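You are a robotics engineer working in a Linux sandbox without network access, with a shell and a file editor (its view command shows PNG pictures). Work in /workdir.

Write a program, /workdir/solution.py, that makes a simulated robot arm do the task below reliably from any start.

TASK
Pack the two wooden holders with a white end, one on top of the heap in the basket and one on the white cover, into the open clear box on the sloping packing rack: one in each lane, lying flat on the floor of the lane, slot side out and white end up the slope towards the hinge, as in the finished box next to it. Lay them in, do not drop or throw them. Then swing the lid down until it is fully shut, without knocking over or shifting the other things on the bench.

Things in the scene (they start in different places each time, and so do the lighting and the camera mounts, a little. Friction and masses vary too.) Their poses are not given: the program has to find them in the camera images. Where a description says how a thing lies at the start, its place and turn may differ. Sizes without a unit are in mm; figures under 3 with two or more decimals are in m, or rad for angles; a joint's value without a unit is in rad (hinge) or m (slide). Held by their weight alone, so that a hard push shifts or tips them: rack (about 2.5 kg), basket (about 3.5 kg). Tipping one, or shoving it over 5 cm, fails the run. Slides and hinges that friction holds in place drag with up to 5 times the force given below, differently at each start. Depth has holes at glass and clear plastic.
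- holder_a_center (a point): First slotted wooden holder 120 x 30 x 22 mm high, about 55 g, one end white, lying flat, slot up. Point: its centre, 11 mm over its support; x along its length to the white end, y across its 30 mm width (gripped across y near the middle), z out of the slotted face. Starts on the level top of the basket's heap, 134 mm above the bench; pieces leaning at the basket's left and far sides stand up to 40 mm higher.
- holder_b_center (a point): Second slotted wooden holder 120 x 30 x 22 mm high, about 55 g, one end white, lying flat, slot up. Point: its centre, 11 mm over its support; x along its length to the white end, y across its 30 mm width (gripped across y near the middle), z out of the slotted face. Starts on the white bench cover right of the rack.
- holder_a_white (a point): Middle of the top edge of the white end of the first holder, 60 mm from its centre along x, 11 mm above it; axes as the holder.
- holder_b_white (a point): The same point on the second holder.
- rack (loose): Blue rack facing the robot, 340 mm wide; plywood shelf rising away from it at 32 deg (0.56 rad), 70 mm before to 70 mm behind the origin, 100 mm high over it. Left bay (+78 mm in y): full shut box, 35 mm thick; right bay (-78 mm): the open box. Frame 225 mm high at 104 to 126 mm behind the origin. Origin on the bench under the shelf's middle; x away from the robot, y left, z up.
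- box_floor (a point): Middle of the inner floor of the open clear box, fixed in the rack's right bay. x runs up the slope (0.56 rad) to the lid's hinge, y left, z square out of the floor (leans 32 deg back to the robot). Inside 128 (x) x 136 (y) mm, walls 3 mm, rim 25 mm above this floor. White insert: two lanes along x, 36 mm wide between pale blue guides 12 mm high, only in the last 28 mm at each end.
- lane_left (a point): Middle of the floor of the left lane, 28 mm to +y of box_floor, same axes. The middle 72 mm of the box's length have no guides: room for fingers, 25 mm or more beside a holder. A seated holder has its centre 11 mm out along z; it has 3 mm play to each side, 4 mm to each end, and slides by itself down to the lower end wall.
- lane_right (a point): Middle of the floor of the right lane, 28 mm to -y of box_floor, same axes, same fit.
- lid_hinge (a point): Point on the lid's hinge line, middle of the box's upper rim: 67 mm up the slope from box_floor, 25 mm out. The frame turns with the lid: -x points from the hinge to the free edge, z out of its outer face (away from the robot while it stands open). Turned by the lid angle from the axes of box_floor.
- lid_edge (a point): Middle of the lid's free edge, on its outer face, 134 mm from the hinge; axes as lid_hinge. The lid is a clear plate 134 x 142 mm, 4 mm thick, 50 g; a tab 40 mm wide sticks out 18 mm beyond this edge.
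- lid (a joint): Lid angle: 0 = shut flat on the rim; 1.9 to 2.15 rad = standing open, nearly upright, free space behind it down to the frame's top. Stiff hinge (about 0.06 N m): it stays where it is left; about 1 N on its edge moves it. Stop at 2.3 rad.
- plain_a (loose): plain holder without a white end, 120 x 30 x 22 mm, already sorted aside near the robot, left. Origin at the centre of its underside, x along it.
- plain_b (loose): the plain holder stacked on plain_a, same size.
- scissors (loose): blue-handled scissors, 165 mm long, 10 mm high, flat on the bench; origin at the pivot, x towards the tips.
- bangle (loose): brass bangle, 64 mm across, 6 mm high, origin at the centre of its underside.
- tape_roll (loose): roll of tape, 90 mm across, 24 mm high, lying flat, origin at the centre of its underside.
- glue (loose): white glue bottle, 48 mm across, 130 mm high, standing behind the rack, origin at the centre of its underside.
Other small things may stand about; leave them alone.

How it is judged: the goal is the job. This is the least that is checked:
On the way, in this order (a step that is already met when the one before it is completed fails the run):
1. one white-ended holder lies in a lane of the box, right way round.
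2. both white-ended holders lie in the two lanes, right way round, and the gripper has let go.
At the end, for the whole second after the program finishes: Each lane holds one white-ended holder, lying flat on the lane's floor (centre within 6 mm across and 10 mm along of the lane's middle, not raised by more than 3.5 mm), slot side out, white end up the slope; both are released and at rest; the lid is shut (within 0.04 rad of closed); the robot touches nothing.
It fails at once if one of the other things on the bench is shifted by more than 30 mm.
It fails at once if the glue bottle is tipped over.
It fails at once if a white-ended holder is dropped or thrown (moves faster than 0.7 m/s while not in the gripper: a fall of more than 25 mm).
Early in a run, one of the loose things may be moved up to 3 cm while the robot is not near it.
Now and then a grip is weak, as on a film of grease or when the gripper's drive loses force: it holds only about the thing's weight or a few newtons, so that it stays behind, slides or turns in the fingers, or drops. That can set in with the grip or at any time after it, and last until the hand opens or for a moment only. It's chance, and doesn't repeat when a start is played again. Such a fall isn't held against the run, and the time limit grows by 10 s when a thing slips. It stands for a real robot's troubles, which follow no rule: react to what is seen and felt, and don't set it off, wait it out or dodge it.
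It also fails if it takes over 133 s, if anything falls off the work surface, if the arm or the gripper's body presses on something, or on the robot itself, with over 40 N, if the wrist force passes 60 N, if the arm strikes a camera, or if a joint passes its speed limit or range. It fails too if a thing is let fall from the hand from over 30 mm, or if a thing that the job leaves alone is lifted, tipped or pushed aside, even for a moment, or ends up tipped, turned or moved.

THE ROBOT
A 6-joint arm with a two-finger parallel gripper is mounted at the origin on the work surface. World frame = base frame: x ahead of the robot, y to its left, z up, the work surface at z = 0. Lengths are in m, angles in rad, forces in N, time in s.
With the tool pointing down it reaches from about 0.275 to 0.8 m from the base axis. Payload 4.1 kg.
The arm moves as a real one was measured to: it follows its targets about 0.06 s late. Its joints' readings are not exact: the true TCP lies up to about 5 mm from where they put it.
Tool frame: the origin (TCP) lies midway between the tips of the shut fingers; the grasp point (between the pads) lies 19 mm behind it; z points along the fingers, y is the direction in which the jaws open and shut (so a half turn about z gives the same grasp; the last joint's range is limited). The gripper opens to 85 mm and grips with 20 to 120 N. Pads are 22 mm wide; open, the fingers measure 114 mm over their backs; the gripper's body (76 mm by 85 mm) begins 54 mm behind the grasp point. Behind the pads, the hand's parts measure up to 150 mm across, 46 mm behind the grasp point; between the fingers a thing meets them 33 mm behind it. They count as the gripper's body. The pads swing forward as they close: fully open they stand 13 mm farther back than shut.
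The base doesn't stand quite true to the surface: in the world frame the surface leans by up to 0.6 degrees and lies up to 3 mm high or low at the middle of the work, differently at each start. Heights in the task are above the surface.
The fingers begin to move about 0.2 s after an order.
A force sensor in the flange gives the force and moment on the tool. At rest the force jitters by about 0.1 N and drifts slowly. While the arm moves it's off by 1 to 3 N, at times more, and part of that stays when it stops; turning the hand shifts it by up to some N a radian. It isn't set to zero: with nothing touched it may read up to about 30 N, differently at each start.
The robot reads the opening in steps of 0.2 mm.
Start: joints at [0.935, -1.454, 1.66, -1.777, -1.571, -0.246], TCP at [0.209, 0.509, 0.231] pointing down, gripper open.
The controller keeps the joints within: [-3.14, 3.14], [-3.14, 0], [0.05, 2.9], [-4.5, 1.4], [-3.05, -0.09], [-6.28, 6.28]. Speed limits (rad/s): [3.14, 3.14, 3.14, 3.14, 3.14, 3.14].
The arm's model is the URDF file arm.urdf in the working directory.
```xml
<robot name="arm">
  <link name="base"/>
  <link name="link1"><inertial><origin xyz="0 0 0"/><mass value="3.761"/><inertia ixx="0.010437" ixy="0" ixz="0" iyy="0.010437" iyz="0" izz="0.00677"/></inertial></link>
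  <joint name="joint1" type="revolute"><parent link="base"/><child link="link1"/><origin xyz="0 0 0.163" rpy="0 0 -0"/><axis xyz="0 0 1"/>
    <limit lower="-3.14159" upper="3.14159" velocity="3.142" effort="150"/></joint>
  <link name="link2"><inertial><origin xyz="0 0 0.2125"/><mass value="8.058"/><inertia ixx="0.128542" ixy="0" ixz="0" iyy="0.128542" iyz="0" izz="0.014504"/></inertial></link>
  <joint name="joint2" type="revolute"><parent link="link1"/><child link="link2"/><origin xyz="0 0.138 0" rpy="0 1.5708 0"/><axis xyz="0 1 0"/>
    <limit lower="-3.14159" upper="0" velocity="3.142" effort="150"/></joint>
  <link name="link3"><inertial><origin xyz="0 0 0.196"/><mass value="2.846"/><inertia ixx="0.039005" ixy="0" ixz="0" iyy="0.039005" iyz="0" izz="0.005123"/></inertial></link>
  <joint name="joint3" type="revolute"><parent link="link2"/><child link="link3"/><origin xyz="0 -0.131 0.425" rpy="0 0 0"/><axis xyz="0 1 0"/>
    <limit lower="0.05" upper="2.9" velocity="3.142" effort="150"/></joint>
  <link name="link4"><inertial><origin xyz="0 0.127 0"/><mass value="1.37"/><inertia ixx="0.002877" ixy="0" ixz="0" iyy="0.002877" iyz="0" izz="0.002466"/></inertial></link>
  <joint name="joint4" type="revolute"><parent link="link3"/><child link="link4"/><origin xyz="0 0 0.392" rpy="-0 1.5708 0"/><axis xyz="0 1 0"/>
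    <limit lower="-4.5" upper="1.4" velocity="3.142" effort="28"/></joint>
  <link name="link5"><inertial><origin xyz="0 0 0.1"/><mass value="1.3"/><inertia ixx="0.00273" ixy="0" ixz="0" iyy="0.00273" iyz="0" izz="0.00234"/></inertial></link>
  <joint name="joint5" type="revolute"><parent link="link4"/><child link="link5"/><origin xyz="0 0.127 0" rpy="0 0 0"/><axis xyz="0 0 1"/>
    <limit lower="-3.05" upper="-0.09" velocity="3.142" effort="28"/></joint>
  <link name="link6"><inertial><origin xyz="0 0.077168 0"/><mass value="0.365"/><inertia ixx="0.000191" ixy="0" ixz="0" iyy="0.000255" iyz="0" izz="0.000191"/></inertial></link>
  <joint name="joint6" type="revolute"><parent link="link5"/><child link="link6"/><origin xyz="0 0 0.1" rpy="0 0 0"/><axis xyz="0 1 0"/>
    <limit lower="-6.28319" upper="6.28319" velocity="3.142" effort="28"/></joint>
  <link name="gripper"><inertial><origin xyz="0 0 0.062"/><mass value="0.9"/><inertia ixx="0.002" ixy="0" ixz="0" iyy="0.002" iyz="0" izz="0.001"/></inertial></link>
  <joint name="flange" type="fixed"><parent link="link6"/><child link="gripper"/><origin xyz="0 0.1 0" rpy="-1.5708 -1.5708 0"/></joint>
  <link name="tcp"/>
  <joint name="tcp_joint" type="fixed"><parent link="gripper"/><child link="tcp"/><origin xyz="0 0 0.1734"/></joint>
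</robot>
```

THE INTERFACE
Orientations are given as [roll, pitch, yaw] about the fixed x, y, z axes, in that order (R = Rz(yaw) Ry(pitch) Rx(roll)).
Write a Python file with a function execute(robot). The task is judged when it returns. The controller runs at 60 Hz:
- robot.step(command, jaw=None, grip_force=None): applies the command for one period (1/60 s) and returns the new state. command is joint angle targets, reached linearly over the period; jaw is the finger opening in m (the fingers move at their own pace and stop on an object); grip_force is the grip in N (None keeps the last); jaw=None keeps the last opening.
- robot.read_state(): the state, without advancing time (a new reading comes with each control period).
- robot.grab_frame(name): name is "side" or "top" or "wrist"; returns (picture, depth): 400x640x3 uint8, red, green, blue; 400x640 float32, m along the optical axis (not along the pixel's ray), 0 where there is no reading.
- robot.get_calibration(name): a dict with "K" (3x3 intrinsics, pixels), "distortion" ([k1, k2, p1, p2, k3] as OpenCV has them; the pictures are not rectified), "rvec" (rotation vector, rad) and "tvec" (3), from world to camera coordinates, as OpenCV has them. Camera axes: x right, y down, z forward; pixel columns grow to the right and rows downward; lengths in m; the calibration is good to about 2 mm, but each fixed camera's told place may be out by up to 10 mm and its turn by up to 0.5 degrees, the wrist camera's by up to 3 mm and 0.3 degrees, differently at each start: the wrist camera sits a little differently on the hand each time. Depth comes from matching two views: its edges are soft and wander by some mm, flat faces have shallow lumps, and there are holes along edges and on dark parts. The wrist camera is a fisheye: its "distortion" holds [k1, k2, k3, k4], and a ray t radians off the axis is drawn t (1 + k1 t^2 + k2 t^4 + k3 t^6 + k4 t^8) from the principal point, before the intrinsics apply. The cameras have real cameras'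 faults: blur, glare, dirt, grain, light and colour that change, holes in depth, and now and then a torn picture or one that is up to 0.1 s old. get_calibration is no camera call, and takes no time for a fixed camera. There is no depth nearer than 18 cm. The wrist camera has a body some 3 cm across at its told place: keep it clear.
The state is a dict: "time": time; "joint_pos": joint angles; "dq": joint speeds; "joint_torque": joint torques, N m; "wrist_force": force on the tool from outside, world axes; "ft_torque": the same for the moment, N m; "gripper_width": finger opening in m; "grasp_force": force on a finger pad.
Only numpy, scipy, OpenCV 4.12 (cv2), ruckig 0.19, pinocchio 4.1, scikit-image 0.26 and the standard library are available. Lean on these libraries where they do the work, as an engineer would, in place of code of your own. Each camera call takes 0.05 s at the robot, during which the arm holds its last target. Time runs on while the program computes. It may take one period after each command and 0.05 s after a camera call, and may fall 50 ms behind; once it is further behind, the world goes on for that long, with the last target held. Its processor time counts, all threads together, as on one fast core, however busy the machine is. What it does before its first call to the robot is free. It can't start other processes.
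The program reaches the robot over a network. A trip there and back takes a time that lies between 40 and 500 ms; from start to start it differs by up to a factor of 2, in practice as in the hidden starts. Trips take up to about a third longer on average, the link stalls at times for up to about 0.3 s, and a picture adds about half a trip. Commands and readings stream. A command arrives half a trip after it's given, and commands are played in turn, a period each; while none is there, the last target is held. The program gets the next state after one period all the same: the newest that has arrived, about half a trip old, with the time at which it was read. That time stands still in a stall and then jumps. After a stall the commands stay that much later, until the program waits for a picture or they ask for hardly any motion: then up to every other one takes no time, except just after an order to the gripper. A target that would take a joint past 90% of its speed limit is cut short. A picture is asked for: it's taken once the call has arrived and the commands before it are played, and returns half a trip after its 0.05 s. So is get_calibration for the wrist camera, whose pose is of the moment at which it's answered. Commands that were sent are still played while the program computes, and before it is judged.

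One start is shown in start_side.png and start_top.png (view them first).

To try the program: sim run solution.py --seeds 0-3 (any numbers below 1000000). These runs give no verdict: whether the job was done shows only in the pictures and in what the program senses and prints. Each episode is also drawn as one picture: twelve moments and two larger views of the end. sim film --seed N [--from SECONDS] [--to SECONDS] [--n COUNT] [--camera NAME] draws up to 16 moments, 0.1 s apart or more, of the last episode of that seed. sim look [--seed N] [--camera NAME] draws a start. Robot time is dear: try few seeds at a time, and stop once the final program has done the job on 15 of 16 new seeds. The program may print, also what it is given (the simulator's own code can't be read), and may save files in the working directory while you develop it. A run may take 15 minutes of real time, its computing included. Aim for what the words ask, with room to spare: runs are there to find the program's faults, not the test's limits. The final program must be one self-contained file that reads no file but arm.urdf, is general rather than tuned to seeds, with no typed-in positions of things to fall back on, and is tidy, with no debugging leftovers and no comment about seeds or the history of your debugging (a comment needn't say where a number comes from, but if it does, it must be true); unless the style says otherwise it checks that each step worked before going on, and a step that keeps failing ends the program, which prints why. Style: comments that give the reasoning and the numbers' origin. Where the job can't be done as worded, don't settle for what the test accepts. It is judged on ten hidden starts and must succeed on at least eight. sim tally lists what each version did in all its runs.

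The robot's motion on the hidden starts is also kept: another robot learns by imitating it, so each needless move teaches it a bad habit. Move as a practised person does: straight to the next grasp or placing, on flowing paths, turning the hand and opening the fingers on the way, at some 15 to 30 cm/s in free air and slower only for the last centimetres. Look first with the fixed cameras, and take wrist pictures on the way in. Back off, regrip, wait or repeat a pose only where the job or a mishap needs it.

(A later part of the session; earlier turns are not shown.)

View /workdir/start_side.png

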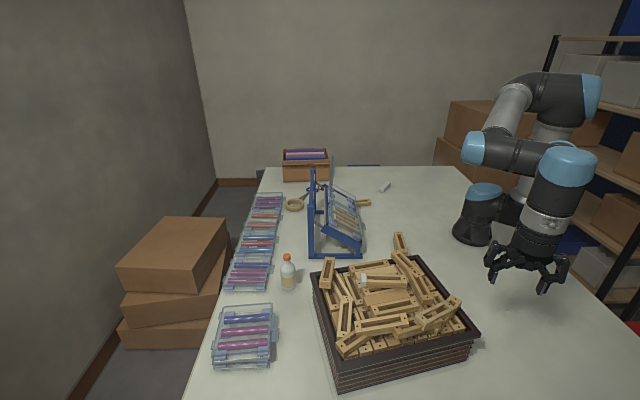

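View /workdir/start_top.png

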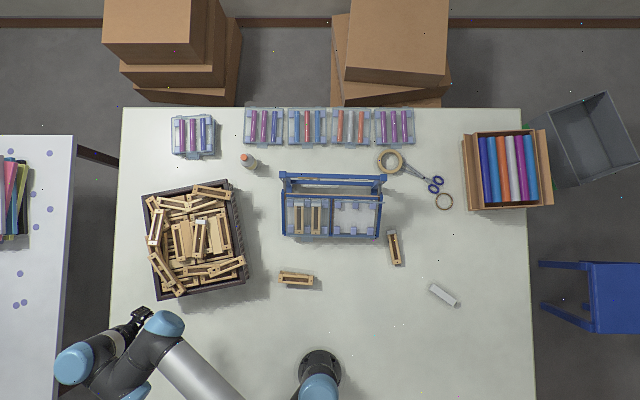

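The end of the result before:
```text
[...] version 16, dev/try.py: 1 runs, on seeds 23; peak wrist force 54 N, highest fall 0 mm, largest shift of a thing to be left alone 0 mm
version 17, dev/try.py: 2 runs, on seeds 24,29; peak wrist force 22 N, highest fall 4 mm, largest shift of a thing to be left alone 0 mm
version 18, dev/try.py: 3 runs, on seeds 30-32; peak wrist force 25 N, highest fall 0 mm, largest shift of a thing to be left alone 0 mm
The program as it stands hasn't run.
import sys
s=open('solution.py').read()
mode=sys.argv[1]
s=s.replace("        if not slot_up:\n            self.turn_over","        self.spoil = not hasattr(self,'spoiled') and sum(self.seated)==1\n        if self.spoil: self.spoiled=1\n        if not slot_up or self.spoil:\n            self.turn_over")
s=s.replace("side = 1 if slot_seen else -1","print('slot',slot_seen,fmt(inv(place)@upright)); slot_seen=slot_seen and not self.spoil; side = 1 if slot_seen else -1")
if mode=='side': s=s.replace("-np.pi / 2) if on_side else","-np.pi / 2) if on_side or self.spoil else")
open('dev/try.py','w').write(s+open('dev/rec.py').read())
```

```bash
cd /workdir && sed -n 336,415p solution.py
```

```bash
cd /workdir && sed -n 700,1050p solution.py
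```

```bash
cd /workdir && sed -n 1050,1355p solution.py
```

```text
            i, j = ((local[within(local - (0, 0, z), half, half, 0.003), :2] + half) / cell).astype(int).T
            seen[i, j, layer] = 1
        _, score, _, (col, row) = cv2.minMaxLoc(cv2.matchTemplate(seen, template, cv2.TM_CCORR))
        if score > best[0]:
            share = (seen[row:row + 80, col:col + 80] * (template > 0)).sum() / max(seen.sum(), 1)
            best = (score, turned @ pose(row * cell - reach, col * cell - reach), share)
    return best[1:]


def find_box(view, guess):
    """Pose of the box's floor from a wrist view, or None.

    The guess may be 50 mm out (20 from the top camera, 30 if the rack has been moved).
    The depth gives the floor's plane and rough place, the guides' edges the exact place.
    """
    cloud = view.near(guess, 0.16)
    box = guess
    for reach, yaws in ((0.06, np.linspace(-0.16, 0.16, 9)), (0.01, np.linspace(-0.04, 0.04, 5))):
        local = apply(inv(box), cloud)
        inside = within(local, 0.06, 0.065, 0.045)
        # The floor is the lowest large flat patch; holders and guides stand on it.
        counts, levels = np.histogram(local[inside, 2], np.arange(-0.045, 0.046, 0.003))
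        counts = np.convolve(counts, (1, 1), "valid")
        lowest = np.argmax(counts > 0.35 * counts.max())
        level = levels[lowest + np.argmax(counts[lowest:lowest + 3]) + 1]
        box = fit_plane(box @ pose(z=level), cloud[inside], (0.004, 0.003, 0.002))
        if box is None or box[:3, 2] @ guess[:3, 2] < np.cos(0.1):
            return None
        box, share = match_insert(box, cloud, reach, yaws)
    edges = guide_edges(view, box)
    if share < 0.6 or edges is None:  # the right place scores about 0.8 (measured)
        return None
    box, share = fit_edges(view, box, edges, (0.005, 0.005, 1e-5, 1e-5, 1e-5, 0.05), (0.005, 0.002))
    return box if share > 0.6 else None


# ---------------------------------------------------------------- finding holders

class HeightMap:
    """Highest point over each square cell of a level window."""

    def __init__(self, corner, size, cell):
        self.corner, self.cell = np.asarray(corner, float), cell
        self.z = np.full(np.round(np.divide(size, cell)).astype(int), -np.inf, np.float32)

    def index(self, points):
        ij = np.floor((points[..., :2] - self.corner) / self.cell).astype(int)
        return ij, ((ij >= 0) & (ij < self.z.shape)).all(-1)

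    def add(self, points):
        ij, inside = self.index(points)
        np.maximum.at(self.z, tuple(ij[inside].T), points[inside, 2].astype(np.float32))
        return self

    def at(self, points):
        ij, inside = self.index(points)
        ij = np.where(inside[..., None], ij, 0)
        return np.where(inside, self.z[ij[..., 0], ij[..., 1]], -np.inf)


def holder_template(cell):
    """The slotted face in both features, in units of the wood's brightness (measured)."""
    x, y, _ = grid(np.arange(-HALF_L + cell / 2, HALF_L, cell),
                   np.arange(-HALF_W + cell / 2, HALF_W, cell)).reshape(round(2 * HALF_L / cell), -1, 3).T
    template = np.full((*x.T.shape, 2), (1.0, 0.5), np.float32)
    template[((np.abs(x) < SLOT_L) & (np.abs(y) < SLOT_W)).T] = (0.35, 0.25)
    template[x.T > CAP_X] = (1.1, 0.0)
    return cv2.GaussianBlur(template, (0, 0), 0.7)


TOP_FACE = pose(z=HALF_H)
RAILS = grid(np.linspace(-0.05, 0.05, 26), (-0.012, -0.010, 0.010, 0.012))
CAP = grid((0.051, 0.053, 0.055), np.linspace(-0.008, 0.008, 5))


def whiteness(view, face, rails=RAILS):
    """1 if the +x end of the face is white and its rails are wood; 0 if that end is wood too."""
    (cap, cap_yellow), (rail, rail_yellow) = (np.median(view.sample(apply(face, p)), axis=0) for p in (CAP, rails))
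    wood = rail_yellow / (rail + 1)
    if wood < 0.03 or cap < 0.7 * rail:
```

```text
    def forward(self, q):
        pin.framesForwardKinematics(self.model, self.data, np.asarray(q, float))
        return self.data.oMf[self.tcp].homogeneous @ FLIP

    def inverse(self, hand, q):
        """Joint angles near q for a hand pose, by damped Newton steps; None if out of reach."""
        goal = pin.SE3(hand @ FLIP)
        for _ in range(40):
            pin.framesForwardKinematics(self.model, self.data, q)
            error = pin.log6(self.data.oMf[self.tcp].actInv(goal)).vector
            if np.abs(error).max() < 1e-6:
                return q if ((JOINT_LOW + 0.03 < q) & (q < JOINT_HIGH - 0.03)).all() else None
            J = pin.computeFrameJacobian(self.model, self.data, q, self.tcp)
            change = np.linalg.solve(J.T @ J + 1e-6 * np.eye(6), J.T @ error)
            q = q + change * min(1.0, 0.3 / np.abs(change).max())
        return None

    def felt_pose(self):
        """Where the hand was when the newest reading was taken, about a round trip ago."""
        return self.forward(self.state["joint_pos"])

    def step(self, hand=None, jaw=None):
        if hand is not None:
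            q = self.inverse(hand, self.q)
            if q is None or np.abs(q - self.q).max() > 2.7 * DT:  # the joints' limit is 3.14 rad/s
                raise Failure("the path leaves the arm's reach")
            self.q, self.hand = q, hand
        self.state = self.robot.step(self.q, jaw, None if jaw is None else GRIP_FORCE)
        self.forces.append(self.state["wrist_force"])

    def wait(self, seconds, until=lambda: False, jaw=None):
        """Hold still until a condition comes true; says whether it did in time."""
        for _ in range(round(seconds / DT)):
            self.step(jaw=jaw)
            if until():
                return True
        return False

    def caught_up(self):
        """The readings, which arrive late, show the arm at rest at its last target."""
        return (np.abs(self.state["joint_pos"] - self.q).max() < 0.0015
                and np.abs(self.state["dq"]).max() < 0.008)

    def move(self, waypoints, speed=TRAVEL, rounding=0.03, finish=None, jaw=None, jaw_at=0.0, stop=None):
        """One flowing motion through hand poses; False if stop() cut it short.

        The jaw order goes out jaw_at along the path (from its end, if negative).
        """
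        path = Path([coordinates(T) for T in (self.hand, *waypoints)], rounding)
        last = 0.0
        for s in schedule(path.length, speed, finish):
            self.step(path.at(s), jaw if s >= (jaw_at + path.length if jaw_at < 0 else jaw_at) else None)
            if stop and stop():
                for v in np.arange((s - last) / DT, 0, -2.0 * DT)[1:]:  # brake at 2 m/s^2
                    s += v * DT
                    self.step(path.at(s))
                return False
            last = s
        return True

    def look(self, name):
        if name not in self.cameras:
            self.cameras[name] = Camera(self.robot.get_calibration(name), 1)
        camera = self.cameras[name]
        if name == "wrist":
            self.wait(0.15)  # the arm lags 0.06 s, and a picture may be 0.1 s old
        picture, depth = self.robot.grab_frame(name)
        self.state = self.robot.read_state()
        self.forces.extend([self.state["wrist_force"]] * self.forces.maxlen)
        if name == "wrist":
            return View(camera, self.hand @ self.mount, picture, depth)
        # A fixed camera can put the bench 2 cm high or low, though it lies within 3 mm of z = 0.
        view = View(camera, camera.pose, picture, depth)
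        middle = np.add(WORK_AREA[0], np.divide(WORK_AREA[1], 2))
        view.place(pose(z=-apply(find_bench(view), (*middle, 0))[2]) @ camera.pose)
        return view

    def has_room(self, hand, obstacles):
        """The pose is in reach, and the hand and the wrist's joints (about 60 mm in radius) are free."""
        q = self.inverse(hand, self.q)
        if q is None or q[2] > 2.55:  # at about 2.8 rad of elbow the wrist meets the upper arm (measured)
            return False
        joints = np.array([self.data.oMi[n].translation for n in (4, 5, 6)] + [apply(hand, (0, 0, 0.19))])
        undersides = joints[:, None] + grid((-0.04, 0, 0.04), (-0.04, 0, 0.04), -0.065)
        points = np.vstack([apply(hand, HAND_POINTS[HAND_POINTS[:, 2] > 0]), *undersides])
        return (np.maximum(obstacles.at(points), 0) + 0.01 < points[:, 2]).all()

    def cloud_without_arm(self, view):
        """A fixed camera's cloud with the arm, and the soft depth round it, left out."""
        hand = self.forward(self.q)
        joints = np.array([joint.translation for joint in self.data.oMi] + [hand[:3, 3]])
        links = np.linspace(joints[:-1], joints[1:], 8).reshape(-1, 3)
        depth = view.depth.copy()
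        for pixel, distance in zip(view.pixels(links), apply(view.from_world, links)[:, 2]):
            radius = 0.09 * view.camera.K[0, 0] / distance  # the hand's half width and a margin
            cv2.circle(depth, tuple(np.clip(pixel, -5000, 5000).astype(int).tolist()), int(radius), 0, -1)
        return view.points(depth)


class Touch:
    """Stop condition: the wrist force has changed by more than a limit. Notes where it began.

    Only changes count, since the sensor isn't zeroed; motion alone puts it off by up to 3 N.
    """

    def __init__(self, arm, limit):
        self.arm, self.limit, self.where = arm, limit, None
        self.rest = np.median(arm.forces, axis=0)

    def __call__(self):
        if self.where is None and np.linalg.norm(np.median(self.arm.forces, axis=0) - self.rest) > self.limit:
            self.where = self.arm.felt_pose()
        return self.where is not None


# ---------------------------------------------------------------- free space

# Points on the underside of the hand (fingertips, linkage, body, camera; sizes from the task),
# and of a holder in it.
HAND_POINTS = np.vstack([grid((-0.011, 0.011), (-0.04, 0, 0.04), 0.0),
                         grid((-0.02, 0.02), (-0.075, 0.075), 0.055),
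                         grid((-0.04, 0.04), (-0.04, 0.04), 0.07),
                         grid((0.07, 0.09), (0.0, 0.035), 0.12)])
HELD_POINTS = grid(np.linspace(-HALF_L, HALF_L, 5), (-HALF_W, HALF_W), -0.01)


def clear_plastic(box):
    """Points on what the depth cannot see: both boxes, and the lid at any angle it may start at."""
    def span(lo, hi):
        return np.linspace(lo, hi, int((hi - lo) / 0.004) + 1)

    up = span(0, RIM)
    walls = [grid((-0.065, 0.065), span(-0.07, 0.07), up), grid(span(-0.065, 0.065), (-0.069, 0.069), up)]
    full_box = grid(span(-0.07, 0.07), span(0.085, 0.23), 0.03)
    plate = grid(span(-LID_REACH, 0), span(-0.071, 0.071))
    lid = [apply(HINGE @ pose(pitch=angle), plate) for angle in (1.9, 2.025, 2.15)]
    return apply(box, np.vstack([*walls, full_box, *lid]))


def obstacle_map(points):
    """Heights of everything in reach, widened by the 20 mm that the top camera may be out."""
    obstacles = HeightMap((-0.2, -0.9), (1.2, 1.8), 0.01).add(points)
    obstacles.z = ndimage.maximum_filter(obstacles.z, 5)
    return obstacles


def plan_route(start, goal, obstacles, loaded, leave):
    """Waypoints that back out along the fingers by at least `leave` and swing over to the goal.

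    Of a family of arches, raised or pulled towards the robot, it takes the shortest that keeps
    25 mm over the obstacles. Lack of room is a cost and not a veto, as none has it at the ends.
    """
    body = np.vstack([HAND_POINTS, HELD_POINTS]) if loaded else HAND_POINTS
    first, last = coordinates(start), coordinates(goal)

    def cost(rows):
        path = Path([first, *rows], 0.03)
        samples = path.rows[::3]
        turns = Rotation.from_euler("xyz", samples[:, 3:]).as_matrix()
        points = samples[:, None, :3] + body @ turns.transpose(0, 2, 1)
        lack = np.maximum(obstacles.at(points) + 0.025 - points[..., 2], 0).max(1)
        return path.length + 150 * lack.sum() * 3 * path.s[1]

    routes = []
    for back in (leave, leave + 0.04, leave + 0.09):
        out = coordinates(start @ pose(z=back))
        routes.append([out, last])
        routes += [[out, out + share * (last - out) + (-pull, 0, rise, 0, 0, 0), last]
                   for share in (0.3, 0.7) for pull in (0, 0.05, 0.1) for rise in (0, 0.04, 0.09, 0.18)
                   if pull or rise]
    return [pose(*row) for row in min(routes, key=cost)]


def collisions(hand, opening, cloud):
    """How many points of the cloud lie in the hand or in its way straight down (sizes: task)."""
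    p = apply(inv(hand), cloud)
    z = p[:, 2]
    fingers = within(p, 0.014, opening / 2 + 0.016) & (z > 0)
    linkage = within(p, 0.024, 0.075) & (z > 0.05)
    body = within(p, 0.043, 0.048) & (z > 0.066)
    camera = within(p - (0.071, 0.017, 0), 0.019, 0.019) & (z > 0.123)
    return (fingers | linkage | body | camera).sum()


def choose_grasp(holder, cloud):
    """(hand pose, opening) that grips the holder across its middle and keeps clear of the cloud.

    The first choice puts the fingertips 4 mm over the support, with 10 mm to spare each side.
    Neighbours may call for a narrower, shifted or shallower grip; a holder that has fallen
    into a corner also for a turned or leaning hand, from which it must be gripped again.
    """
    # Leave out the holder itself, with the 7 mm by which the depth smears its edges (measured).
    cloud = cloud[~within(apply(inv(holder), cloud), HALF_L + 0.007, HALF_W + 0.007, 0.025)]
    x, y, z, roll, pitch, yaw = coordinates(holder)
    if abs(roll) < 0.07:  # as much as the depth can be wrong across so narrow a face
        holder = pose(x, y, z, 0, pitch, yaw)
    heights, openings = (0.004, 0.009, 0.013), (OPEN, NARROW)
    plain = product([0], [0], heights, (0, -0.01, 0.01), openings)
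    awkward = product((0, -0.5, 0.5), (0, np.pi), heights, (0, -0.02, 0.02, -0.035, 0.035), openings)
    tried = []
    for lean, turn, height, shift, opening in chain(plain, awkward):
        hand = holder @ pose(shift, 0, height - HALF_H + 0.011 * abs(np.sin(lean)), pitch=lean, yaw=turn)
        tried.append((collisions(hand, opening, cloud), hand, opening))
        if tried[-1][0] <= 6:  # a few stray depth readings
            break
    hits, hand, opening = min(tried, key=lambda t: t[0])
    if hits > 40:
        raise Failure("there is no room for the fingers beside the holder")
    return hand, opening


def bare_spots(view, bench, obstacles, taken):
    """Points in easy reach with bare bench all round: half a holder and the top camera's error."""
    points = bench_grid(bench)
    light, yellow = (cv2.medianBlur(f, 3) for f in cv2.split(view.sample(points)))
    # Flat things such as the scissors show only by their colour.
    bare = ((np.abs(obstacles.at(points) - points[..., 2]) < 0.02) & (np.abs(yellow) < 0.12 * light)
            & (cv2.morphologyEx(light, cv2.MORPH_BLACKHAT, np.ones((7, 7))) < 0.15 * light))
    for T in taken:
        bare &= np.linalg.norm(points - T[:3, 3], axis=-1) > HALF_L
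    roomy = ndimage.distance_transform_edt(np.pad(bare, 1), 0.005)[1:-1, 1:-1] > HALF_L + 0.025
    roomy &= np.abs(np.hypot(points[..., 0], points[..., 1]) - 0.5) < 0.15
    return points[::6, ::6][roomy[::6, ::6]]


# ---------------------------------------------------------------- the job

# Hand poses for the wrist pictures: the target shows ahead of the fingers, more than the 18 cm
# that depth needs from the camera, and there is room for the top camera's error.
HOLDER_LOOK = pose(-0.04, 0.005, 0.095)
LANE_LOOK = pose(-0.035, 0, 0.075)
BOX_LOOK = pose(-0.03, 0, 0.105)
BACK_OUT = 0.07  # straight part of a retreat, before its corner is rounded
MAX_MISHAPS = 7


class Mishap(Exception):
    """A step went wrong; a holder may be lying loose near the pose `where`."""

    def __init__(self, why, where):
        super().__init__(why)
        self.where = where


class Job:
    def __init__(self, robot):
        self.arm = Arm(robot)
        self.home = self.arm.hand     # from here the arm hides nothing from the fixed cameras
        self.loose = []               # rough poses of the holders still to pack, in order
        self.seated = [False, False]  # per lane
        self.box_measured = False     # by the wrist camera
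        self.side_error = 0.0         # how far left of the pads' middle the wrist camera puts things
        self.mishaps = 0
        self.leave = 0.0              # how far the next route must first back straight out

    def say(self, text):
        print(f"{self.arm.state['time']:5.1f} s  {text}")

    def note_mishap(self, text):
        self.say(text)
        self.mishaps += 1
        if self.mishaps > MAX_MISHAPS:
            raise Failure(f"too many mishaps; the last: {text}")

    def holding(self):
        return self.arm.state["gripper_width"] > 0.018  # less than a holder's smallest side

    def firm(self):
        return self.arm.state["grasp_force"] > 0.4 * GRIP_FORCE

    def go(self, goal, loaded=False, **options):
        """Travel through free air."""
        route = plan_route(self.arm.hand, goal, self.obstacles, loaded, self.leave)
        self.leave = 0.0
        return self.arm.move(route, **options)

    def set_box(self, box):
        self.box, self.plastic = box, clear_plastic(box)
        self.obstacles = obstacle_map(np.vstack([self.clutter, self.plastic]))

    def survey(self):
        """Find the rack and both holders with the fixed cameras."""
        supports = (0.134, 0.0)  # the heap's top (task), next to which the hand starts, and the bench
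        rack, found = None, [(None, 0.0)] * 2
        for name in ("top", "side", "top"):  # the later ones only after glare or a torn picture
            view = self.arm.look(name)
            bench = find_bench(view)
            if name == "top" and rack is None:
                self.top, self.bench, self.clutter = view, bench, self.arm.cloud_without_arm(view)
                rack = find_rack(view, bench, self.clutter)
            slots = spot_slots(view, *WORK_AREA)
            for n, support in enumerate(supports):
                if found[n][1] <= SURE:
                    level = [T for T in slots if abs((inv(bench) @ T)[2, 3] - support - HALF_H) < 0.022]
                    found[n] = max(found[n], best_holder(view, level), key=lambda f: f[1])
            if rack is not None and min(confidence for _, confidence in found) > SURE:
                break
        self.loose = [T for T, _ in found]  # a doubtful one will do: the wrist camera checks it
        if rack is None or any(T is None for T in self.loose):
            raise Failure("the fixed cameras do not show " + ("the rack" if rack is None else "both holders"))
        self.set_box(rack @ BOX_IN_RACK)

    def stray(self, view, where, reach):
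        """(pose, slot up?) of a holder around a pose that is neither seated nor waiting its turn."""
        known = [(self.box @ seat(lane), 0.012) for lane in (0, 1) if self.seated[lane]]
        known += [(T, 0.04) for T in self.loose]

        def is_new(T):
            return all(np.linalg.norm((T - other)[:2, 3]) > gap for other, gap in known)

        slots = spot_slots(view, where[:2, 3] - reach, (2 * reach, 2 * reach))
        holder, confidence = best_holder(view, list(filter(is_new, slots)))
        if confidence > SURE:
            return holder, True
        found = [f for f in holders_by_cap(view, where, reach) if is_new(f[0])]
        if found:
            return min(found, key=lambda f: np.linalg.norm((f[0] - where)[:2, 3]))
        return (holder, True) if confidence > SURE - 0.1 else None  # glare, or a finger in front

    def look_round(self, where):
        """Look for a stray holder from high enough over a place to see some 20 cm round it."""
        xy = where[:2, 3] - (0.09, 0)  # the camera is 71 mm ahead of the hand
        xy *= max(1, 0.3 / np.linalg.norm(xy))
        self.go(pose(*xy, max(self.obstacles.at(xy) + 0.1, 0.2)), jaw=OPEN, jaw_at=0.04)
        return self.stray(self.arm.look("wrist"), where, 0.3)

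    def recover(self, where):
        """Account for both holders again: look in the box, round the place, then from the top."""
        def missing():
            return sum(self.seated) + len(self.loose) < 2

        found = None
        if missing() and within(apply(inv(self.box), where[:3, 3]), 0.08, 0.08, 0.06):
            view = self.inspect()
            found = missing() and self.stray(view, self.box, 0.15)
        if not missing():
            return
        found = found or self.look_round(where)
        if not found:
            self.go(self.home)
            where = new_wood(self.top, self.arm.look("top"), self.bench)
            found = where is not None and self.look_round(where)
        if not found:
            raise Failure("a holder is lost: no camera shows it")
        self.loose.insert(0, found[0])

    def pack(self, guess):
        """Take the holder near the guess to a lane, or else lay it ready for that."""
        self.go(guess @ HOLDER_LOOK, jaw=OPEN, jaw_at=0.04)
        for _ in range(2):
            view = self.arm.look("wrist")
```

```text
            view = self.arm.look("wrist")
            found = self.stray(view, guess, 0.13)
            if found:
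                break
        else:
            raise Mishap("the holder is not where it was seen", guess)
        holder, slot_up = found
        hand, opening = choose_grasp(holder, np.vstack([view.near(holder, 0.2), self.plastic]))
        self.grip(holder, hand @ pose(y=-self.side_error), opening)
        x, _, z, _, pitch, yaw = coordinates(inv(hand) @ holder)
        hold = pose(x, 0, z, pitch=pitch, yaw=np.pi * round(yaw / np.pi))  # centred and squared by the pads
        if not slot_up:
            self.turn_over(hold)
        elif self.fits_lane(hold, 0):
            self.place(hold)
        else:
            self.put_down(hold, "it could not be gripped in a way that fits the box")

    def grip(self, holder, hand, opening):
        """Come down along the fingers to a hand pose and close them on the holder."""
        arm = self.arm
        arm.step(jaw=opening)
        touch = Touch(arm, 12.0)
        # The fingers start 0.2 s after their order, so it goes out just before the hand is there.
        arm.move([hand @ pose(z=0.06), hand], 0.2, 0.01, finish=(0.012, 0.06), jaw=0.0, jaw_at=-0.001, stop=touch)
        self.leave = BACK_OUT
        if touch.where is not None or not self.gripped():
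            self.release(opening)
            self.loose.insert(0, holder)
            raise Mishap("the grip did not take hold" if touch.where is None else "the fingers met something", holder)

    def gripped(self):
        """Wait for the closing fingers; True once they press on something of a holder's size."""
        arm = self.arm
        arm.wait(1.5, lambda: self.firm() or arm.state["gripper_width"] < 2 * HALF_W + 0.001)
        # A wedged holder may be gripped askew, up to its 37 mm diagonal, and square up as it lifts.
        return arm.wait(0.3, self.firm) and self.holding() and arm.state["gripper_width"] < 0.037

    def release(self, opening=OPEN):
        self.arm.wait(0.2 + 0.1, jaw=opening)  # the fingers' delay, and their travel at 0.14 m/s (measured)
        self.leave = BACK_OUT

    def carry(self, goal, hold):
        """Take the holder to a hand pose. If the grip gives way as it lifts, leave it where it lay."""
        arm = self.arm
        start, lifting = arm.hand, self.leave > 0

        def just_lifted():
            return lifting and np.linalg.norm((arm.hand - start)[:3, 3]) < BACK_OUT

        if self.go(goal, loaded=True, stop=lambda: not self.holding() or just_lifted() and not self.firm()):
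            return
        lost_at = arm.felt_pose()
        if not lifting or np.linalg.norm((lost_at - start)[:3, 3]) > BACK_OUT:
            raise Mishap("the holder slipped from the fingers", lost_at)
        arm.wait(0.8, arm.caught_up)
        if self.holding() and self.firm():  # it gave way for a moment only
            self.leave = BACK_OUT / 2
            return self.carry(goal, hold)
        if self.holding():
            arm.move([start], 0.05, stop=Touch(arm, 8.0))
            self.release()
        self.leave = 0.04
        self.loose.insert(0, start @ hold)
        raise Mishap("the grip was too weak to lift the holder", start)

    def look_at_box(self):
        """Measure the box anew and see which lanes are done."""
        for _ in range(3):
            view = self.arm.look("wrist")
            box = find_box(view, self.box)
            if box is not None:
                self.set_box(box)
                self.box_measured = True
            if self.box_measured:  # if a stray holder hides the guides, the last measurement stands
                self.seated = [is_seated(view, self.box, lane) for lane in (0, 1)]
                return view
        raise Failure("the wrist camera does not show the box")

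    def fits_lane(self, hold, lane):
        """So held, the holder can be seated with the fingers off guides and floor, the hand off the lid."""
        x, _, z, _, pitch, yaw = coordinates(seat(lane) @ inv(hold))
        return (abs(yaw) < 0.1 and abs(pitch) < 0.3 and abs(x) < GUIDE_X[0] - 0.014 and z > 0.011 * abs(pitch)
                and not collisions(self.box @ seat(lane) @ inv(hold), NARROW, self.plastic))

    def place(self, hold):
        """Carry the gripped holder to a free lane and lay it in."""
        arm = self.arm
        lane = self.seated.index(False)
        self.carry(self.box @ pose(y=LANES[lane]) @ LANE_LOOK, hold)
        for _ in range(3):
            view = self.look_at_box()
            self.check_hold(arm.hand)
            free = [n for n in (lane, 1 - lane) if not self.seated[n] and is_clear(view, self.box, n)]
            if not free:
                self.put_down(hold, "the other holder is in the way")
                raise Mishap("a holder does not lie right in its lane", self.box)
            seen = held_pose(view, arm.hand, hold)
            if seen is None:
                continue
            hold, lane, self.side_error = seen, free[0], seen[1, 3]
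            if not self.fits_lane(hold, lane):
                break
            if self.lower_into(self.box @ seat(lane) @ inv(hold)):
                self.seated[lane] = True
                self.say(f"laid a holder in the {('left', 'right')[lane]} lane")
                return
            self.say("the holder caught on its way in")
            self.go(self.box @ pose(y=LANES[lane]) @ LANE_LOOK, loaded=True)
        self.put_down(hold, "it has moved in the fingers")

    def check_hold(self, where):
        if not self.holding():
            raise Mishap("the holder slipped from the fingers", where)

    def lower_into(self, hand):
        """Lower the holder square to the box's floor and let go; False if it caught on something.

        The force reading comes some 0.4 s late and contact builds about 7 N per mm (measured),
        so the camera, not the force, says where the floor is. The force only guards the move.
        """
        arm = self.arm
        touch = Touch(arm, 8.0)

        def raised(height):
            return self.box @ pose(z=height) @ inv(self.box) @ hand

        steady = arm.move([raised(0.05), hand], 0.15, 0.007, finish=(RIM + 0.003, 0.04),
                          stop=lambda: touch() or not self.firm())
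        if not steady and touch.where is None and self.holding():
            # The grip has faltered, so the holder may hang lower than it was seen to: end by feel.
            left = (inv(self.box) @ arm.hand)[2, 3] - (inv(self.box) @ hand)[2, 3]
            arm.move([raised(h) for h in (0.05, 0.02) if h < left] + [hand], 0.08, 0.007, finish=(0.009, 0.006),
                     stop=lambda: touch() or not self.holding())
        if touch.where is None:
            arm.wait(0.8, lambda: touch() or arm.caught_up())
        self.leave = BACK_OUT
        self.check_hold(self.box)
        if touch.where is not None and (inv(hand) @ touch.where)[2, 3] > 0.004:
            return False
        self.release(NARROW)
        return True

    def feel_down(self, depth, speed):
        """Creep straight down until something is felt; returns the hand pose at which it was, or None.

        Straight down presses what is touched on the bench, rather than pushing it away.
        """
        arm = self.arm
        touch = Touch(arm, 6.0)
        arm.wait(0.8, lambda: touch() or arm.caught_up())
        if touch.where is None:
            touch = Touch(arm, 4.0)  # at rest the sensor is steadier; the lid's hinge takes up to 2.5 N
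            arm.move([pose(z=-depth) @ arm.hand], speed, stop=touch)
            arm.wait(0.6, touch)
        return touch.where

    def set_on_bench(self, hand, via=()):
        """Bring the holder down on the bench, which it should meet near this hand pose, and let go."""
        arm = self.arm
        # If it has turned in the fingers, the bench turns it level again with little force.
        arm.move([*via, pose(z=0.04) @ hand, pose(z=0.005) @ hand], 0.2, 0.012, finish=(0.015, 0.03))
        self.check_hold(hand)
        contact = self.feel_down(0.008, 0.0025)  # the bench builds 20 N per mm (measured)
        if contact is not None:
            arm.move([contact], 0.03)
        self.release()

    def lay_aside(self, hold, variants=((),)):
        """Lay the held holder on the nearest bare bench with room for the hand.

        Each variant is a list of further hand poses, relative to the place, and one of them must
        have room too. Returns the place (on the bench, x along the holder) and that variant.
        """
        arm = self.arm
        hold = hold @ pose(yaw=np.pi * (hold[0, 0] < 0))  # either end may lead
        laying = pose(z=HALF_H) @ inv(hold)
        spots = bare_spots(self.top, self.bench, self.obstacles, self.loose)
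        spots = spots[np.argsort(np.linalg.norm(spots - arm.hand[:3, 3], axis=1))]
        for spot, yaw, variant in product(spots, np.pi / 8 * np.array([0, 1, -1, 2, -2, 3, -3, 4, -4]), variants):
            place = pose(*spot, yaw=yaw)
            if all(arm.has_room(place @ T, self.obstacles) for T in (*variant, laying)):
                break
        else:
            raise Failure("there is no room on the bench to put a holder down")
        self.carry(pose(z=0.09) @ place @ laying, hold)
        place[2, 3] -= (inv(find_bench(arm.look("wrist"))) @ place)[2, 3]
        self.set_on_bench(place @ laying)
        return place, variant

    def put_down(self, hold, why):
        """Lay the holder aside, to be gripped afresh."""
        self.note_mishap(f"putting the holder down: {why}")
        place, _ = self.lay_aside(hold)
        self.loose.insert(0, place @ pose(z=HALF_H, yaw=np.pi * (hold[0, 0] < 0)))

    def turn_over(self, hold):
        """Bring a holder that fell on its side or its back slot up again.

        Rolling it would put a finger under it. But a hand that leans 45 deg and swings over to
        the other side turns it a quarter about the jaws' axis: once to stand it on end, and once,
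        gripped from the slot's side, to lay it down. One that lay on its side is also given a
        quarter turn about the vertical as it is stood up, to bring its slot into that swing.
        """
        arm = self.arm
        on_side = arm.state["gripper_width"] < HALF_H + HALF_W
        self.note_mishap(f"turning over a holder that lies on its {'side' if on_side else 'back'}")
        # Grips are 30 mm from the upper end, which then clears the palm, and 13 mm from the lower
        # face, so that the leaning fingertips stay 5 mm off the bench.
        lying = {side: pose(0.03 * side, 0, 0.013, pitch=side * np.pi / 4) for side in (-1, 1)}
        standing = {side: pose(0.002 * side, 0, HALF_L + 0.03, pitch=side * np.pi / 4) for side in (-1, 1)}
        variants = [(pose(yaw=turn) @ standing[1], *lying.values(), *standing.values())
                    for turn in ((np.pi / 2, -np.pi / 2) if on_side else (0,))]
        place, (stand, *_) = self.lay_aside(hold @ pose(z=2 * (HALF_H - HALF_W) * on_side), variants)

        self.regrip(place @ lying[-1], [arm.hand @ pose(z=0.05)])
        self.set_on_bench(place @ stand, [pose(z=0.09) @ arm.hand])
        arm.move([arm.hand @ pose(z=0.08), place @ standing[1] @ pose(z=0.09)], 0.2, 0.015)
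        view = arm.look("wrist")
        local = apply(inv(place), view.cloud)
        front = local[within(local - (0, 0, 0.085), 0.04, 0.04, 0.03)]  # upper half of the face in view
        if len(front) < 100:
            raise Mishap("the holder did not stay on its end", place)
        upright = place @ pose(np.percentile(front[:, 0], 80) - HALF_H, np.percentile(front[:, 1], (5, 95)).mean())
        facing = upright @ pose(z=HALF_L, pitch=np.pi / 2)
        slot_seen = max(measure_holder(view, facing @ pose(yaw=turn))[1] for turn in (0, np.pi)) > 0.65
        side = 1 if slot_seen else -1

        self.regrip(upright @ standing[side], [] if slot_seen else [upright @ pose(z=0.19)])
        self.set_on_bench(place @ lying[-side], [pose(z=0.02) @ arm.hand])
        self.loose.insert(0, place @ TOP_FACE)

    def regrip(self, hand, via):
        """Grip a holder that is about to be swung round, and feel that it lifts before it is."""
        arm = self.arm
        arm.move([*via, hand @ pose(z=0.06), hand], 0.2, 0.01, finish=(0.012, 0.06))
        for _ in range(3):
            arm.step(jaw=0.0)
            if self.gripped():
                arm.move([pose(z=0.006) @ hand])
                arm.wait(0.8, arm.caught_up)
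                if self.firm():
                    return
                arm.move([hand])
            self.release()
            arm.wait(0.8, lambda: arm.state["gripper_width"] > OPEN - 0.005)
        raise Mishap("the grip did not take hold", hand)

    def inspect(self):
        """Back out to where both lanes are in sight, on the way up to the lid, and check them."""
        self.go(self.box @ BOX_LOOK, rounding=0.015)
        return self.look_at_box()

    def shut_lid(self):
        """Reach over the lid with shut fingers, draw it round its hinge and press it home."""
        arm = self.arm
        hinge = self.box @ HINGE
        upright, lean = pose(*hinge[:3, 3], yaw=heading(self.box)), 0.15

        def pushing(angle):
            """The leading edge of the 22 mm wide fingertips is on the lid, 16 mm in from its edge.

            The hand leans back a little while the lid is steep, which adds 4 cm to the arm's
            reach, and then more with the lid, to end square on it.
            """
            lid = hinge @ pose(pitch=angle)
            hand = upright @ pose(pitch=-np.interp(angle, (0.2, 1.3), (SLOPE, lean)))
            hand[:3, 3] = apply(lid, (-0.118, 0, LID_THICK + 0.011 * abs(hand[:3, 0] @ lid[:3, 2])))
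            return hand

        # At 1.9 to 2.15 rad the tab's tip stands from 34 mm before to 7 mm behind the hinge, and
        # the frame begins 63 mm behind it. This arch clears them all without measuring the angle.
        over = [upright @ pose(-0.07, 0, LID_REACH + 0.03, pitch=-2 * lean),
                upright @ pose(0.04, 0, LID_REACH + 0.035, pitch=-lean),
                upright @ pose(0.042, 0, 0.118, pitch=-lean)]
        # The camera's mount leaves 3 mm of doubt about the rim's height, so the swing ends
        # 2 mm short and the rest is done by feel, slowly enough for the late force reading.
        arm.move(over + [pushing(a) for a in np.linspace(2.15, 0.017, 22)], 0.22, 0.012, finish=(0.02, 0.05), jaw=0.0)
        contact = self.feel_down(0.011, 0.004)
        arm.move([arm.hand @ pose(z=0.07)])
        height = np.inf if contact is None else (inv(pushing(0)) @ contact)[2, 3]
        if height > 0.005:
            raise Failure("the lid did not come to a stop on the rim")
        self.say(f"lid shut: felt the rim {1000 * height:+.1f} mm from where it was seen")

    def run(self):
        self.survey()
        while True:
            try:
                while self.loose and not all(self.seated):
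                    self.pack(self.loose.pop(0))
                self.inspect()
                if all(self.seated):
                    break
                raise Mishap("a holder does not lie right in its lane", self.box)
            except Mishap as mishap:
                self.note_mishap(str(mishap))
                self.recover(mishap.where)
        self.shut_lid()


def execute(robot):
    try:
        Job(robot).run()
    except Failure as failure:
        print("Stopped:", failure)
```

```bash
cd /workdir && cat dev/ed.py && cat dev/rp.py | head -60 && python3 - <<'E'
import sys; sys.path.insert(0,'dev')
from ed import edit
edit(("for reach, yaws in ((0.06, np.linspace(-0.16, 0.16, 9))","for reach, yaws in ((0.07, np.linspace(-0.16, 0.16, 9))"),
("The guess may be 50 mm out (20 from the top camera, 30 if the rack has been moved).","The guess may be 50 mm out (20 from the top camera, 30 if the rack has been moved), so the\n    search reaches 70."))
E
sed -n 345,356p solution.py
```

```text
def edit(*pairs):
    s=open('/workdir/solution.py').read()
    for a,b in pairs:
        assert s.count(a)==1,(s.count(a),a)
        s=s.replace(a,b)
    open('/workdir/solution.py','w').write(s)
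def between(a,b,new):
    s=open('/workdir/solution.py').read()
    assert s.count(a)==1,a
    i=s.index(a); j=s.index(b,i+1)
    open('/workdir/solution.py','w').write(s[:i]+new+s[j:])
import pickle,sys,time
sys.path.insert(0,'dev')
from lib import fk
exec(open('solution.py').read())
fmt=lambda h:None if h is None else np.r_[h[:3,3]*1000,np.degrees(pin.rpy.matrixToRpy(h[:3,:3].copy()))].round(1).tolist()
def load(i):
    d=pickle.load(open(f'data/r{i}.pkl','rb'))
    cams={n:Camera(c,2 if n=='wrist' else 1) for n,c in d['cal'].items()}
    HE=inv(fk(d['q0']))@cams['wrist'].pose; V=[]
    for n,im,dp,q,t in d['frames']:
        if n not in cams: V.append(None); continue
        if im.ndim==1: im=cv2.imdecode(im,1); dp=cv2.imdecode(dp,-1).astype(np.float32)/20000
        v=View(cams[n],fk(q)@HE if n=='wrist' else cams[n].pose,im,dp); v.hand=fk(q)@FLIP; v.im=im; v.name=n; v.t=t; V.append(v)
    return d,V
def find_box(view, guess):
    """Pose of the box's floor from a wrist view, or None.

    The guess may be 50 mm out (20 from the top camera, 30 if the rack has been moved), so the
    search reaches 70.
    The depth gives the floor's plane and rough place, the guides' edges the exact place.
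    """
    cloud = view.near(guess, 0.16)
    box = guess
    for reach, yaws in ((0.07, np.linspace(-0.16, 0.16, 9)), (0.01, np.linspace(-0.04, 0.04, 5))):
        local = apply(inv(box), cloud)
        inside = within(local, 0.06, 0.065, 0.045)
```

```bash
cd /workdir && python3 - <<'E'
import sys; sys.path.insert(0,'dev')
from ed import edit
edit(("""    The guess may be 50 mm out (20 from the top camera, 30 if the rack has been moved), so the
    search reaches 70.
    The depth gives the floor's plane and rough place, the guides' edges the exact place.
""","""    The guess may be 50 mm out (20 from the top camera, 30 if the rack has been moved), so the
    search reaches 70. The depth gives the floor's plane and rough place, the guides' edges
    the exact place.
"""))
E
cat > /tmp/t.py <<'E'
exec(open('dev/rp.py').read())
rng=np.random.default_rng(0)
for i in (30,33,35,36,37,38):
    try: d,V=load(i)
    except Exception as e: print(i,e); continue
    W=[v for v in V if v is not None and v.name=='wrist']
    top=[v for v in V if v is not None and v.name=='top'][0]
    mid=np.add(WORK_AREA[0], np.divide(WORK_AREA[1], 2))
    top.place(pose(z=-apply(find_bench(top),(*mid,0))[2])@top.camera.pose)
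    rack=find_rack(top,find_bench(top),top.cloud)
    if rack is None: print(i,'norack'); continue
    g=rack@BOX_IN_RACK
    for k,v in enumerate(W):
        if np.linalg.norm(v.hand[:3,3]-g[:3,3])>0.16: continue
        b=find_box(v,g)
        if b is None: print(i,k,None); continue
        res=[]
        t=time.process_time()
        for a in np.arange(0,6.28,0.785):
            gg=pose(0.045*np.cos(a),0.055*np.sin(a))@b
            bb=find_box(v,gg)
            res.append(None if bb is None else round(1000*np.linalg.norm((bb-b)[:3,3]),1))
        print(i,k,fmt(inv(g)@b)[:3],res,round((time.process_time()-t)/8,3))
        break
E
python3 /tmp/t.py
```

```text
30 norack
33 norack
35 norack
36 norack
37 norack
38 norack
```

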